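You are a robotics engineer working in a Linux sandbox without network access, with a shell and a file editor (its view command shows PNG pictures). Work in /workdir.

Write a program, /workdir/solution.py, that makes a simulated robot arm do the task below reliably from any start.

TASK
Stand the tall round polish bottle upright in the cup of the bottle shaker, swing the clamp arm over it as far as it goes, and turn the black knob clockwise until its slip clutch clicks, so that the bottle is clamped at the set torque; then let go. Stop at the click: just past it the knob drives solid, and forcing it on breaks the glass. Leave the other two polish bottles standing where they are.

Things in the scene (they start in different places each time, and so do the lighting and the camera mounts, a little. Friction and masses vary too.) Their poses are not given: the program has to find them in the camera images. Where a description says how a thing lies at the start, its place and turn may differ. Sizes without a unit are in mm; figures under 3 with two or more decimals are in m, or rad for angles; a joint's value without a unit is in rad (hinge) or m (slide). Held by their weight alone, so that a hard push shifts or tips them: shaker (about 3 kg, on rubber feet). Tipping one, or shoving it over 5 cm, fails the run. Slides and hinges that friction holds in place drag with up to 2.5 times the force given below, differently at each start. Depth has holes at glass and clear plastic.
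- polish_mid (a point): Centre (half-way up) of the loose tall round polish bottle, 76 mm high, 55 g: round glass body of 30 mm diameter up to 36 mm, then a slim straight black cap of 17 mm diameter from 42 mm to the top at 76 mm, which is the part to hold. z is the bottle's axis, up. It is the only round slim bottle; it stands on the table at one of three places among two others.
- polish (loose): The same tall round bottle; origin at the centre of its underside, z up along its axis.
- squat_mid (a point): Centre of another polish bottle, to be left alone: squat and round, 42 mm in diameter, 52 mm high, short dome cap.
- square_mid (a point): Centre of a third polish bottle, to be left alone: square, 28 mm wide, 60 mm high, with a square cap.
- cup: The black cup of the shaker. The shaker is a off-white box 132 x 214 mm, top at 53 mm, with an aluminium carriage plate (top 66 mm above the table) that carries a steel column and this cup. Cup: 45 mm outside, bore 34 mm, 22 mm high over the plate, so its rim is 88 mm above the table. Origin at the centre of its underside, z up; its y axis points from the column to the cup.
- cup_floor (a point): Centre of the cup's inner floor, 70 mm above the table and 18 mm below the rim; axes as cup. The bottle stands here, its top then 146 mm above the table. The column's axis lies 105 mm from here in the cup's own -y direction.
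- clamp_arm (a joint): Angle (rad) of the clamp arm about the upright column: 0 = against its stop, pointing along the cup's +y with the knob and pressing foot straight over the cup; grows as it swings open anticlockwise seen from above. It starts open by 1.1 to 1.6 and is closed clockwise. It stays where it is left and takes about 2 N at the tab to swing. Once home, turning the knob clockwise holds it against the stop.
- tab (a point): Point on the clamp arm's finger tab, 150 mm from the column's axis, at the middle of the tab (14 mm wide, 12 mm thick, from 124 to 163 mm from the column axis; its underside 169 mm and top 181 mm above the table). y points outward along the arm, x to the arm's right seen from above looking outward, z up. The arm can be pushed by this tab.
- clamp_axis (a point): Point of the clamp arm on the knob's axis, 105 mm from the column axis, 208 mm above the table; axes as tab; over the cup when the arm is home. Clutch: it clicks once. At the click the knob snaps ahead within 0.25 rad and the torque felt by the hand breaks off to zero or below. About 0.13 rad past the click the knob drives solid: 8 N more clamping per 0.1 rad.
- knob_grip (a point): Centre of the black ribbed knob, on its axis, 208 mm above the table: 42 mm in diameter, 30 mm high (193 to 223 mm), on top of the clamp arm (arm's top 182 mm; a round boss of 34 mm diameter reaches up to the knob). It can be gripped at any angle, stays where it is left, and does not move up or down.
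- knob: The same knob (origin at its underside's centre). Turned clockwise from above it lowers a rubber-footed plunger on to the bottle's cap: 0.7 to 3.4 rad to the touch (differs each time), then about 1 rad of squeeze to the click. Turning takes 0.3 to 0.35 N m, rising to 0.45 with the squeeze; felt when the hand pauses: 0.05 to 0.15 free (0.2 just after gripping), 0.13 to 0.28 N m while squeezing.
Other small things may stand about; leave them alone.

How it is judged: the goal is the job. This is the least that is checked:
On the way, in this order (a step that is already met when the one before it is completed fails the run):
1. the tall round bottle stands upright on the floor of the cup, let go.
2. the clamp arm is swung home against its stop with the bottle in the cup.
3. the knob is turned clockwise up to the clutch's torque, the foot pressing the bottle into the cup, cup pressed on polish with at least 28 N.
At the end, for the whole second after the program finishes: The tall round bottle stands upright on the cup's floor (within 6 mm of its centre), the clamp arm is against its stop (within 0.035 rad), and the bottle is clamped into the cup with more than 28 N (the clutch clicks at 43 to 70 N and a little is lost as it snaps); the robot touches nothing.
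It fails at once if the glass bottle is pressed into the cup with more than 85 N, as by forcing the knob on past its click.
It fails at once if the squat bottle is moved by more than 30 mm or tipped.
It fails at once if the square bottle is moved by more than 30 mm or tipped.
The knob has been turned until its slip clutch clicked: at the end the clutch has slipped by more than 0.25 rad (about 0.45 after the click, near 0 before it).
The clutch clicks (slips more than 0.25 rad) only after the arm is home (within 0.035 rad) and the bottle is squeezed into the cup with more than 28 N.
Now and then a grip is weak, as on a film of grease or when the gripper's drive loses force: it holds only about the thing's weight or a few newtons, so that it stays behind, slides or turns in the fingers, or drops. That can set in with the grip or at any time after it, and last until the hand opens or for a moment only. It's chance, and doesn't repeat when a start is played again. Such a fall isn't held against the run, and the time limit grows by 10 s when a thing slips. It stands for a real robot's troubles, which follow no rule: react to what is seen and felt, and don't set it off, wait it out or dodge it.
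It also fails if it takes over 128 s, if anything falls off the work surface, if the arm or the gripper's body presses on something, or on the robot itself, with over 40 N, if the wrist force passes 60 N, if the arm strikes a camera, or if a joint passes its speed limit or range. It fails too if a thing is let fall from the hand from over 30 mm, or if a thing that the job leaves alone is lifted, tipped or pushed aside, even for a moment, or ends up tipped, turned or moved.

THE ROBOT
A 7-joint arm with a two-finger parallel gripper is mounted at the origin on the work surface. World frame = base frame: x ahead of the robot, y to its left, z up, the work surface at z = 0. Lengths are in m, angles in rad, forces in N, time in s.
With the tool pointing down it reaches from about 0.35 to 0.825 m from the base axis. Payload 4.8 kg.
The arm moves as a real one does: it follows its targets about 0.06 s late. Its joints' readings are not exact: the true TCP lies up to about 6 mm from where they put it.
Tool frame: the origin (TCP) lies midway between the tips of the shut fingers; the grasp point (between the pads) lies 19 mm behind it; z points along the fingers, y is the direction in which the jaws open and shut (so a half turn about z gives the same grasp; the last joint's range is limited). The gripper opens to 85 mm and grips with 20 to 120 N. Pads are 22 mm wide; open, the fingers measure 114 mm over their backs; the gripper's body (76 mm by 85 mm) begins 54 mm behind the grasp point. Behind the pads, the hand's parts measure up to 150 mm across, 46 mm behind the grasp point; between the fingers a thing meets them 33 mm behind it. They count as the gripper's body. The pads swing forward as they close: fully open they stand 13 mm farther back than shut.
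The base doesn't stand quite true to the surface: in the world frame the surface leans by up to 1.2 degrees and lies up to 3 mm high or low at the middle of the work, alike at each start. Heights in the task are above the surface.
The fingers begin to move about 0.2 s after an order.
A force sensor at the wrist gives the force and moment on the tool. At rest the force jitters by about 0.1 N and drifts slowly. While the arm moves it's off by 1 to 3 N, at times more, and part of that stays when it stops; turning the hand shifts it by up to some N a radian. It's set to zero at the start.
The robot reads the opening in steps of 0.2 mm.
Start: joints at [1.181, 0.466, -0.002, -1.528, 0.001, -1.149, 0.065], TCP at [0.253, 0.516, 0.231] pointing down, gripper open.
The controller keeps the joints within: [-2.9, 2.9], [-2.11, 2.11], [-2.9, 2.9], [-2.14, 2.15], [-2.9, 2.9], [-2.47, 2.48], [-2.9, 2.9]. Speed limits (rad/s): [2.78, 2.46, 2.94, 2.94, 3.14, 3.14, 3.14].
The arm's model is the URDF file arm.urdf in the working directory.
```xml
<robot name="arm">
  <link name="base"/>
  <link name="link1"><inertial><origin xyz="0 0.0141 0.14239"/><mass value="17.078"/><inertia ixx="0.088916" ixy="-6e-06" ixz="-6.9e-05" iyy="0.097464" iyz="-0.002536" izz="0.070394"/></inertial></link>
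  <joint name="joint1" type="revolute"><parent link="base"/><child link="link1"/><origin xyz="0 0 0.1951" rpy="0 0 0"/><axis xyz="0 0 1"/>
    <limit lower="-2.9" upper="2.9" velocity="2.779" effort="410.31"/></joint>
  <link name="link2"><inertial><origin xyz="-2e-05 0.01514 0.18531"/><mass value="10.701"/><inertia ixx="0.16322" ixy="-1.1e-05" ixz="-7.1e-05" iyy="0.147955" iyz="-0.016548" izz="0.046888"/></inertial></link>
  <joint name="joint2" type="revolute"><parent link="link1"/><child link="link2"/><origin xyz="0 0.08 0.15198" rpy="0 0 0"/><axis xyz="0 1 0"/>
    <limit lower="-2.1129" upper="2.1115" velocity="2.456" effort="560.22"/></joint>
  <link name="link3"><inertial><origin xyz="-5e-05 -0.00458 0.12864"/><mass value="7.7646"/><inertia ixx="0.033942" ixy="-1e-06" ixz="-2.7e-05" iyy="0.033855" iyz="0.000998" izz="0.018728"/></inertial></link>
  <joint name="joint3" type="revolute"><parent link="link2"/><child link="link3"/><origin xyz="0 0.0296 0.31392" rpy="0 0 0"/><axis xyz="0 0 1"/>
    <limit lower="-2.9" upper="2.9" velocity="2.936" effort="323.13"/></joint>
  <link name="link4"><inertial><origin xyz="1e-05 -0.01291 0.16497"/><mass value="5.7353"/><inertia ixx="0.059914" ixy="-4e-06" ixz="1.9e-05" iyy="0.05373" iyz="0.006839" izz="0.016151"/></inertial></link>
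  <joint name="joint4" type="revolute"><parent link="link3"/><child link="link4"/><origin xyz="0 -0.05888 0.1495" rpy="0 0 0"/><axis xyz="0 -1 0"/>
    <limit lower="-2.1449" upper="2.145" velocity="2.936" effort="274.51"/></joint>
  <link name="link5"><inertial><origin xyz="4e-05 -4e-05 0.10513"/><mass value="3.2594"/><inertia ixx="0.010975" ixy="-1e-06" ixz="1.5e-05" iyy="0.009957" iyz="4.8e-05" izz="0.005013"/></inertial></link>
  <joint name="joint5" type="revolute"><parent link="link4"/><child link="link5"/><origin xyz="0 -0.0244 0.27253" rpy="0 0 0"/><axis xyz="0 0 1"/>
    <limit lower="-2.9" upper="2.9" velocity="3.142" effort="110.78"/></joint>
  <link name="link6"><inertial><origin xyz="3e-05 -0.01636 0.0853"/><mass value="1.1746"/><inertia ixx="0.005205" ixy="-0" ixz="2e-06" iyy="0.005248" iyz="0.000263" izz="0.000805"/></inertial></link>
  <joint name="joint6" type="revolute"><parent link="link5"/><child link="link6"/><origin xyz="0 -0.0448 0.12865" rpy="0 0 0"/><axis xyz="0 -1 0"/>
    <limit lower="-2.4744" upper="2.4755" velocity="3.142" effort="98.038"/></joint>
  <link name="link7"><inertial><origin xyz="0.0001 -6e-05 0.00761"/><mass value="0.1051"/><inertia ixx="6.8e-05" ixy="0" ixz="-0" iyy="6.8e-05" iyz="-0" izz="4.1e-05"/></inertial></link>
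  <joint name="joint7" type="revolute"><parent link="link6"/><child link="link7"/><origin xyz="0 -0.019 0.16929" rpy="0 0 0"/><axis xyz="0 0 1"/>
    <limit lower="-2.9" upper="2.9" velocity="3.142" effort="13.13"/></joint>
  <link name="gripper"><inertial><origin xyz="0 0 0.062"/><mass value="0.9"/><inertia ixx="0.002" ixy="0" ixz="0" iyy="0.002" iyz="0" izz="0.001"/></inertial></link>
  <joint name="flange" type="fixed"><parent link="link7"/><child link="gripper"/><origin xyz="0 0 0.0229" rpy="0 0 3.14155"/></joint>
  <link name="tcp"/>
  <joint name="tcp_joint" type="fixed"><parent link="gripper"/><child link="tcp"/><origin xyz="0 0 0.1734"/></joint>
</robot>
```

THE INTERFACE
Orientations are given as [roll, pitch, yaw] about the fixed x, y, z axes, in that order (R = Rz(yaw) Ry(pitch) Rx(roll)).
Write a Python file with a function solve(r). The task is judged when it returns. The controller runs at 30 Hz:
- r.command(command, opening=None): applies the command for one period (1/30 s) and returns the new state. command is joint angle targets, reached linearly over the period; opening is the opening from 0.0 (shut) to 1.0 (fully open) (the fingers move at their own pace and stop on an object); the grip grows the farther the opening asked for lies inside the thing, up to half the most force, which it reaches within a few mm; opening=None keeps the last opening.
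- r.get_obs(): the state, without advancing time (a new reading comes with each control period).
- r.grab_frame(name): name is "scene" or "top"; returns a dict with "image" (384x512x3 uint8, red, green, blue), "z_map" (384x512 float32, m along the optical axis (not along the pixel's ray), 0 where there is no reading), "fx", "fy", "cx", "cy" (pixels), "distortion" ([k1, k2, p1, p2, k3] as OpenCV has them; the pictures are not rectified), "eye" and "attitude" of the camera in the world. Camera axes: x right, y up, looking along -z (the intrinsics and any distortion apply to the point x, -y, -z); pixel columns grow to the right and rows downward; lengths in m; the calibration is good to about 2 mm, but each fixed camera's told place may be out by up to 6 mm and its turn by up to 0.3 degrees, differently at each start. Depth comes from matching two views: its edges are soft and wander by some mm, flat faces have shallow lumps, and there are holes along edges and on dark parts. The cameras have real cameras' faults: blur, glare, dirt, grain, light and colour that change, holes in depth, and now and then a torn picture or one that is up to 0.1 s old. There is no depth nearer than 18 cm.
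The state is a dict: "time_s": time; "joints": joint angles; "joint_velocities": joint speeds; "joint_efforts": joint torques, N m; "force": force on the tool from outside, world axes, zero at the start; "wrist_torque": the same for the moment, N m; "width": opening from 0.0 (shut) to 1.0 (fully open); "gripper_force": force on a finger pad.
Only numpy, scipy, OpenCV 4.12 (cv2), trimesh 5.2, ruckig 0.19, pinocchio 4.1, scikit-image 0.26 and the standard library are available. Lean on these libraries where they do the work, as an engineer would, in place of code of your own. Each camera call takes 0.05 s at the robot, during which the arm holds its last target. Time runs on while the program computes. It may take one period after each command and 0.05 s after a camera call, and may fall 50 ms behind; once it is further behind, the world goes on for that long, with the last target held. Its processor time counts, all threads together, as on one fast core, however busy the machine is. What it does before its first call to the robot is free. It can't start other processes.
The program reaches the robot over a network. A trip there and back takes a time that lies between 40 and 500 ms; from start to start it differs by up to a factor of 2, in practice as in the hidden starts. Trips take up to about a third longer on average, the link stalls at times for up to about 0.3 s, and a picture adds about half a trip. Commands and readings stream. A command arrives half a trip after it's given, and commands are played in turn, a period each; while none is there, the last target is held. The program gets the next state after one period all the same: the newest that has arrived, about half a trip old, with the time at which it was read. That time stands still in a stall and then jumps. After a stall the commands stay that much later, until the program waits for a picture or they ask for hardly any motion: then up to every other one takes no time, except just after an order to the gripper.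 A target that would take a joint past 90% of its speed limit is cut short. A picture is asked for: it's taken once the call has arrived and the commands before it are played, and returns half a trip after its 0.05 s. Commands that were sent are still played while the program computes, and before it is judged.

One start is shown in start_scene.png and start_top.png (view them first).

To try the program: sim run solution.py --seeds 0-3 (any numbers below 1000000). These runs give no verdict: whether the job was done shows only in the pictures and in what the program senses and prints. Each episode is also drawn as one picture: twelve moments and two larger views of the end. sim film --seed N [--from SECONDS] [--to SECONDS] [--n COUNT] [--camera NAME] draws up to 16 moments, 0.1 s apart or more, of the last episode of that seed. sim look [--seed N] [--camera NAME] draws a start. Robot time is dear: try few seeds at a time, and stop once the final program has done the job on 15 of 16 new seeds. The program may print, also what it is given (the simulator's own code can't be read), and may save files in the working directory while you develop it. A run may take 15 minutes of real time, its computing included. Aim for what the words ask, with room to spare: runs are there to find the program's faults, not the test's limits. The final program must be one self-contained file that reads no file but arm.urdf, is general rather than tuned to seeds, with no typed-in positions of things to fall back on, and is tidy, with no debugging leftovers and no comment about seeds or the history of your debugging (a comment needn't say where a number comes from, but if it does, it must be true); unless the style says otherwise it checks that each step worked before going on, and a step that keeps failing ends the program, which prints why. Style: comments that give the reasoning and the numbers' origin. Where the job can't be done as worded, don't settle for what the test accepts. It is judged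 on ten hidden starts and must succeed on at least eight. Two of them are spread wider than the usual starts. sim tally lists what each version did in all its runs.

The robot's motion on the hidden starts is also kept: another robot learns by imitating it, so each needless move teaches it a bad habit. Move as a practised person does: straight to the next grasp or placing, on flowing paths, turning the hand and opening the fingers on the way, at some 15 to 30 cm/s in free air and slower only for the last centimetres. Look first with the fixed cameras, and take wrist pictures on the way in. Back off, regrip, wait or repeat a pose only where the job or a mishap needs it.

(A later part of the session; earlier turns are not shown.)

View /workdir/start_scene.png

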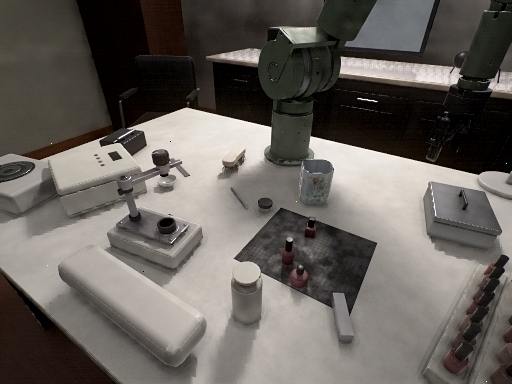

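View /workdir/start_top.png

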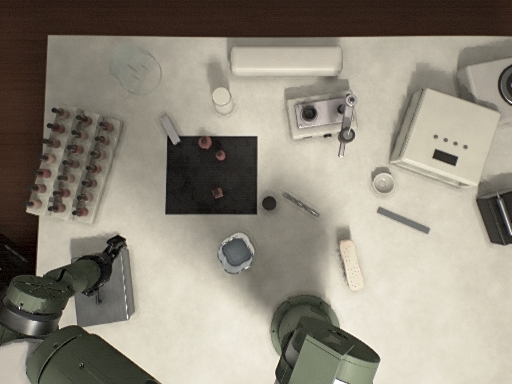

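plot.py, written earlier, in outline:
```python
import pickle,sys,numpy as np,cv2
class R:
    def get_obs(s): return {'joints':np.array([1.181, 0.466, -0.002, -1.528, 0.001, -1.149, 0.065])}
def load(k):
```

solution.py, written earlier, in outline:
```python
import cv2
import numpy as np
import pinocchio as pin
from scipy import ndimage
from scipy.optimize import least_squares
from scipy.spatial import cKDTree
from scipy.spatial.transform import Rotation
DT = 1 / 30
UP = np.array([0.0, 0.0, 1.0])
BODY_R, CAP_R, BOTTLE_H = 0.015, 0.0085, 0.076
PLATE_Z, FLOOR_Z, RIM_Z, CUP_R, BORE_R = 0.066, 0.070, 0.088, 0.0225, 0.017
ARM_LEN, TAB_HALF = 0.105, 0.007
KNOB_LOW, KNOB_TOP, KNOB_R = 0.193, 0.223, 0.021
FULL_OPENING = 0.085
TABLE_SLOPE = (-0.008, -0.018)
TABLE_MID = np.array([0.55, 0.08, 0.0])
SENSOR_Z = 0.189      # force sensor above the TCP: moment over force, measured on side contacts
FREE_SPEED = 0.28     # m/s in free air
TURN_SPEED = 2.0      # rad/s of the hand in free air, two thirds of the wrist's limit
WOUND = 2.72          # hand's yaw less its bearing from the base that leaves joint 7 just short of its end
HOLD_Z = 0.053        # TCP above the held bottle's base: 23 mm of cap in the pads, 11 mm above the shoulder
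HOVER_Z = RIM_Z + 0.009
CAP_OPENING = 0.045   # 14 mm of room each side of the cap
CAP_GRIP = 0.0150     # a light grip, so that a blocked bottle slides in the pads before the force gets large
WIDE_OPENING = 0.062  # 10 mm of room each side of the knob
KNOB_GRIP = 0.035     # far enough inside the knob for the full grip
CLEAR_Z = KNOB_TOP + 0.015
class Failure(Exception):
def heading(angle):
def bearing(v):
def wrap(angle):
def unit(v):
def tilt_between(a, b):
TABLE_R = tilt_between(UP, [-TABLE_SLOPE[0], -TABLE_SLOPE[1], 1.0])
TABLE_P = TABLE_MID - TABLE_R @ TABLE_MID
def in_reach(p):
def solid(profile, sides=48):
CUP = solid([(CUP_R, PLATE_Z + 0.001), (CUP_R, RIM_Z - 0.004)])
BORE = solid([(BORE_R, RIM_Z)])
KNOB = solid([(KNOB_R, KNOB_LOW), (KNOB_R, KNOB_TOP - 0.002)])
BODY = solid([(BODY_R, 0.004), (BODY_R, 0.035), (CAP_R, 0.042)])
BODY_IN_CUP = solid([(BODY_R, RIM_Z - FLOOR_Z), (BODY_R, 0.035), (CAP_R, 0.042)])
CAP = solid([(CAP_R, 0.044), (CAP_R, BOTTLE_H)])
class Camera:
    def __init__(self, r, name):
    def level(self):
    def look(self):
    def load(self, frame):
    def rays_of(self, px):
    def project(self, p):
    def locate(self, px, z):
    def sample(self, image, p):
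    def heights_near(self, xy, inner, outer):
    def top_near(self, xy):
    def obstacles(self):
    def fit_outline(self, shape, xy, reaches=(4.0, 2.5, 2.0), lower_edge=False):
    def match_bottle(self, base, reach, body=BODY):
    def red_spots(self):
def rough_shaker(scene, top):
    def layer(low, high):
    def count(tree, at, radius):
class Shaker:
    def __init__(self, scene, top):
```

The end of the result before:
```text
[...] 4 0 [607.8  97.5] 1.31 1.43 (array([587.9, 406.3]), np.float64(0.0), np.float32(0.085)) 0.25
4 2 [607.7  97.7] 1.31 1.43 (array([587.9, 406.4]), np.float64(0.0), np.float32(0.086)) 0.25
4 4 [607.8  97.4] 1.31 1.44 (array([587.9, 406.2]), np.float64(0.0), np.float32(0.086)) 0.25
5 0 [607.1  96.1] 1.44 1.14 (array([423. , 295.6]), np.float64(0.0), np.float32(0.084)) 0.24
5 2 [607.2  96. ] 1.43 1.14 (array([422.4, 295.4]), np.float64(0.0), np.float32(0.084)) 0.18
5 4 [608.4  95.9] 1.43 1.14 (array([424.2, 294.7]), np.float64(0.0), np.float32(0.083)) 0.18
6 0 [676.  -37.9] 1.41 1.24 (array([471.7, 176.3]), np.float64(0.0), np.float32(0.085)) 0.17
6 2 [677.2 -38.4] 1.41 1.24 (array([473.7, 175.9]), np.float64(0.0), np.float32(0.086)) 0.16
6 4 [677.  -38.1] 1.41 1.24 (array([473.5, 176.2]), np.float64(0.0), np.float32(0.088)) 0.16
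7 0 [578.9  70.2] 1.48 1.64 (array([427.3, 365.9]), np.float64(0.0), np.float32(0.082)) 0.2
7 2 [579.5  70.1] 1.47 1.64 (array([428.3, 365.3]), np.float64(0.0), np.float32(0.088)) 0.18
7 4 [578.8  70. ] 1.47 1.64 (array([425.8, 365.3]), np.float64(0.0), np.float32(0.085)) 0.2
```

```bash
cd /workdir; cat solution.py wrap.py > dev.py; sim run dev.py --seeds 5-6; python plot.py 4; cp v.png a.png; python plot.py 5
```

View /workdir/a.png

View /workdir/v.png

```text
seed 5: ran (27.26 s, 0.05 s of it while the program computed)
  peaks (forces smoothed over 0.04 s; joint_speed as a share of its limit): {'wrist_N': 41.87, 'joint_speed': 0.67}
  printed:
    survey 0.0 [0.423  0.2956] pose [250.9 511.7 236. ] hold 0.0 w 85.0 0.0
     cup [0.6071 0.0961] [-0.0022 -0.001 ] 1.44 1.14
    aim 5.0 [0.6024 0.0961] pose [606.2  96.7 149.2] hold 52.5 w 15.7 33.3
    lower 8.3 (array([ 0.1648, -0.9191,  6.1344]), array([-0.0919, -0.0168,  0.0192])) pose [602.6  96.3 123.2] hold 52.5 w 15.7 33.9
    swing_arm 14.3 [0.6087 0.0947] pose [639.6 139.9 163. ] hold 52.5 w 62.0 3.2
    drop 2.9066108868072313 0.47022983256356493 -0.25799002073045646 0.4173207856333604
    turn 22.9 clicked pose [609.4  92.5 198.7] hold 52.5 w 39.2 60.1
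    Done: the bottle is clamped and the clutch has clicked.
    log 4
seed 6: ran (30.42 s, 0.1 s of it while the program computed)
  peaks (forces smoothed over 0.04 s; joint_speed as a share of its limit): {'wrist_N': 55.64, 'joint_speed': 0.73}
  printed:
    survey 0.0 [0.4273 0.3659] pose [251.  511.7 236. ] hold 0.0 w 85.0 0.0
     cup [0.5789 0.0702] [0.002  0.0084] 1.48 1.64
    aim 5.0 [0.573  0.0692] pose [578.1  71.  148.2] hold 52.2 w 15.7 31.7
    lower 8.6 (array([ 0.3858, -0.0105,  4.0679]), array([-0.0487, -0.0664, -0.0101])) pose [573.2  69.4 122.9] hold 52.2 w 15.7 32.0
    swing_arm 15.6 [0.582  0.0667] pose [611.1 114.8 162.9] hold 52.2 w 62.0 2.5
    drop 2.8727894491102557 0.47235472796642675 -0.23804623519448662 0.5815205562389614
    turn 25.8 clicked pose [583.9  65.8 204.5] hold 52.2 w 38.8 64.0
    Done: the bottle is clamped and the clutch has clicked.
    log 5
seed 5 drawn, picture: /workdir/pics/film_14_5.png
seed 6 drawn, picture: /workdir/pics/film_14_6.png
2 run
```

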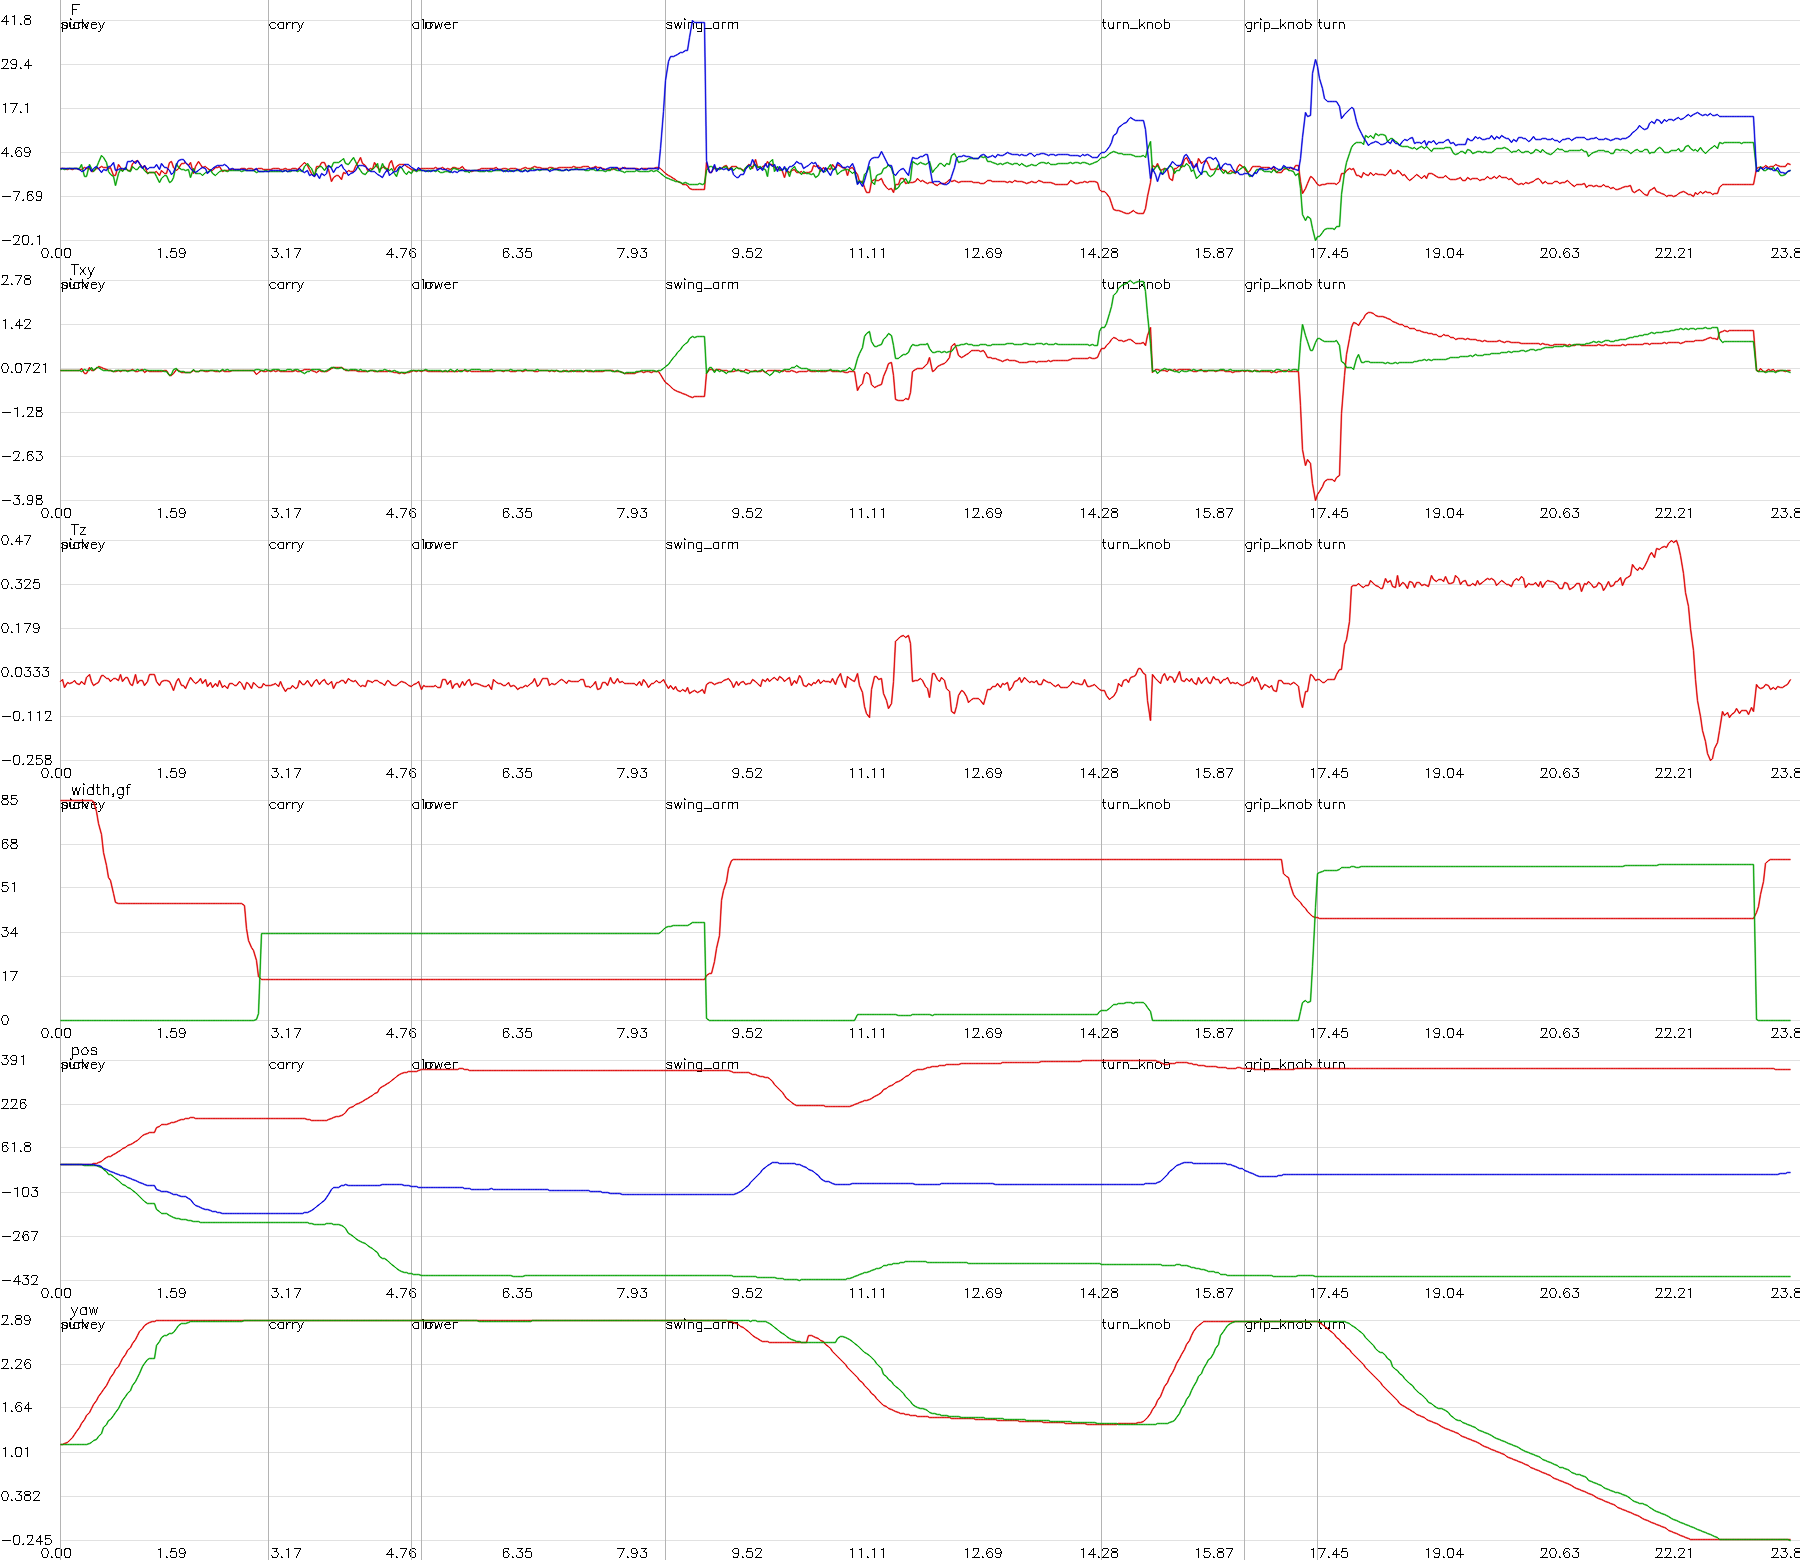

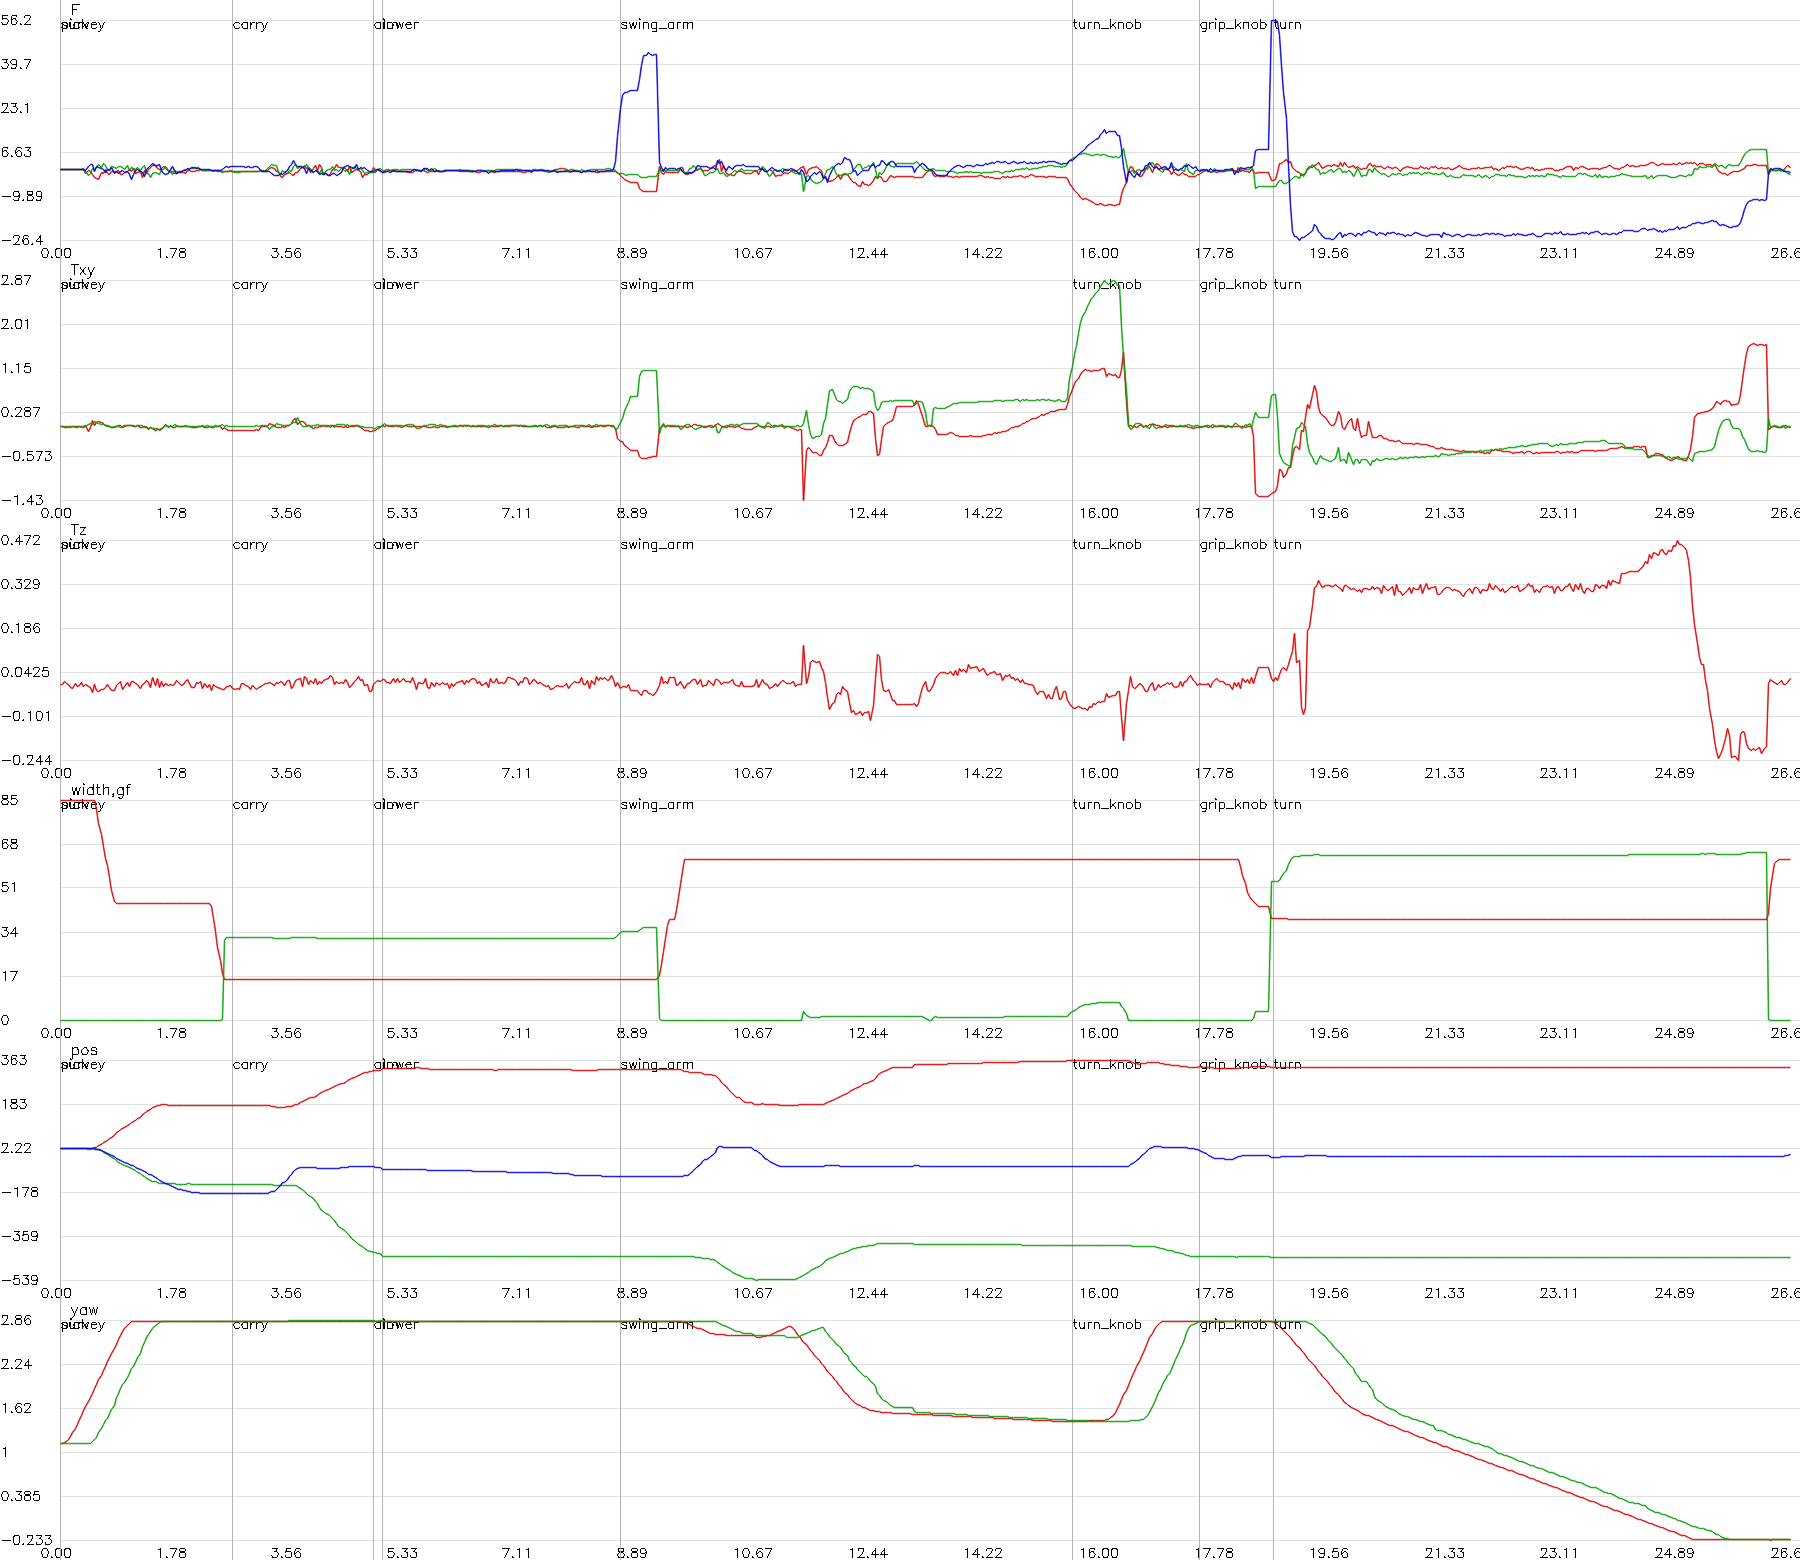

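```bash
cd /workdir; cat > t11.py <<'E'
from plot import *
import solution as S, off, sys
np.set_printoptions(precision=2,suppress=True,linewidth=200)
T=[]
for k in map(int,sys.argv[1:]):
    d=load(k);r=off.R([(n,f) for n,f,i in d['fr'][:2]]);sc,tp=S.Camera(r,'scene'),S.Camera(r,'top');sh=S.Shaker(sc,tp)
    ic=[i for m,i in d['marks'] if m=='carry'][0];g=d['pose'][ic-1]
    bs=sc.match_bottle(np.r_[g[:2],0],4)[0];bt=tp.match_bottle(np.r_[g[:2],0],4)[0]
    n,f,i=d['fr'][2];sc.load(f);p=d['pose'][i];z=p[2]-g[2]
    xy=sc.match_bottle(np.r_[sh.cup,z],7)[0];xy=sc.fit_outline(S.solid([(.015,z),(.015,z+.03)]),xy,(2.5,1.5),True)[0]
    v=S.unit(sc.eye[:2]-p[:2]);lat=np.array([-v[1],v[0]]);o=[]
    for h in(.105,.115,.125,.135):
        s=np.arange(-.06,.06,.0005);P=np.c_[p[:2]+s[:,None]*lat,np.full(len(s),p[2]+h)];px=sc.project(P)
        L=ndimage.map_coordinates(np.log(sc.grey+20),px.T[::-1],order=1);gr=ndimage.gaussian_filter1d(L,3,order=1)
        a,b=s[s<-.025][gr[s<-.025].argmin()],s[s>.025][gr[s>.025].argmax()];o.append(((a+b)/2*1e3,(b-a)*1e3))
    print(k,'pick: scene-g',(bs-g[:2])*1e3,'top-g',(bt-g[:2])*1e3,'hover bottle-tcp',(xy-p[:2])*1e3,'lat',round((xy-p[:2])@lat*1e3,1),'hand lat',np.array(o).T.ravel())
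    u,w=np.round(sc.project(p[:3]+[0,0,.05])).astype(int);im=cv2.resize(f['image'][w-55:w+45,u-28:u+28,::-1],None,fx=6,fy=6,interpolation=cv2.INTER_CUBIC);im=(255*(im/255)**.6).astype(np.uint8)
    for q in (sc.project(np.array([[*xy,h] for h in np.arange(.09,.3,.01)]))-[u-28,w-55]+.5)*6: cv2.circle(im,tuple(q.astype(int)),2,(0,255,0),-1)
    T.append(im)
cv2.imwrite('v.png',np.hstack(T))
d=load(5)
for i in range(560,760,20): print(i,(d['cmd'][i,:3]-d['pose'][i,:3])*1e3,d['pose'][i,:3]*1e3,d['F'][i],d['eff'][i])
E
python t11.py 0 1 2 3 4 5
```

View /workdir/v.png

```text
0 pick: scene-g [ 2.17 -4.91] top-g [-1.51  4.8 ] hover bottle-tcp [ 8.09 -0.59] lat -6.8 hand lat [-0.5  -0.25 -1.   -1.   51.   62.5  73.   74.  ]
1 pick: scene-g [-0.27 -1.48] top-g [1.57 0.87] hover bottle-tcp [4.12 2.24] lat -1.8 hand lat [ 7.75  7.25  4.75  3.25 69.5  72.5  76.5  74.5 ]
2 pick: scene-g [-2.23 -1.46] top-g [3.3  1.74] hover bottle-tcp [ 0.09 -0.75] lat -0.6 hand lat [-0.5   5.75 10.75 10.5  70.   85.5  82.5  85.  ]
3 pick: scene-g [-3.2  -0.16] top-g [4.91 0.95] hover bottle-tcp [-0.19  3.87] lat 2.6 hand lat [ 0.5  15.   10.25  6.25 52.   81.   80.5  73.5 ]
4 pick: scene-g [-0.23 -4.61] top-g [-0.78  0.79] hover bottle-tcp [5.66 0.5 ] lat -3.5 hand lat [ 3.5   2.75  4.25  0.5  82.   83.5  80.5  75.  ]
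5 pick: scene-g [ 0.45 -4.01] top-g [-0.02  3.16] hover bottle-tcp [ 4.86 -3.17] lat -5.7 hand lat [-3.   -2.75  1.75  1.5  61.   65.5  70.5  74.  ]
560 [1.4  0.49 4.81] [583.6   66.74 201.18] [-3.89 -6.5  56.13] [-10.07 -75.07  -5.14   3.84  -3.5    4.07   0.16]
580 [-0.39 -0.17 -1.96] [584.06  66.76 205.63] [  1.56   1.34 -20.68] [-20.78 -60.02  -5.17  49.29  -1.26  -2.76   1.46]
600 [ 0.68  0.01 -1.37] [584.04  66.17 205.31] [  1.25   0.35 -24.03] [-18.29 -54.32  -5.18  45.12  -1.29   0.86   1.27]
620 [ 0.65 -0.01 -1.21] [583.83  66.12 204.48] [ -0.67  -1.36 -24.33] [-22.3  -62.54  -5.18  47.58  -1.31   0.51   1.11]
640 [ 0.61 -0.03 -1.35] [583.82  66.15 204.46] [  0.61  -1.22 -23.68] [-22.31 -59.28  -5.19  41.55  -1.34   3.12   1.12]
660 [ 0.56 -0.1  -1.37] [583.83  66.13 204.47] [  0.69  -2.48 -23.91] [-22.4  -59.38  -5.19  40.94  -1.33   3.39   1.12]
680 [ 0.59 -0.08 -1.35] [583.81  66.09 204.47] [  0.57  -2.42 -24.19] [-23.02 -60.19  -5.19  40.39  -1.34   3.47   1.12]
700 [ 0.56 -0.13 -1.35] [583.82  66.15 204.48] [ -0.14  -2.55 -24.43] [-22.91 -60.97  -5.19  39.65  -1.34   3.59   1.12]
720 [ 0.61 -0.1  -1.32] [583.81  66.12 204.46] [  0.29  -2.17 -24.31] [-22.7  -59.81  -5.19  40.49  -1.34   3.46   1.14]
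740 [ 0.81 -0.1  -1.25] [583.85  66.1  204.49] [  1.99  -2.07 -22.93] [-22.57 -59.5   -5.19  41.09  -1.34   3.33   1.24]
```

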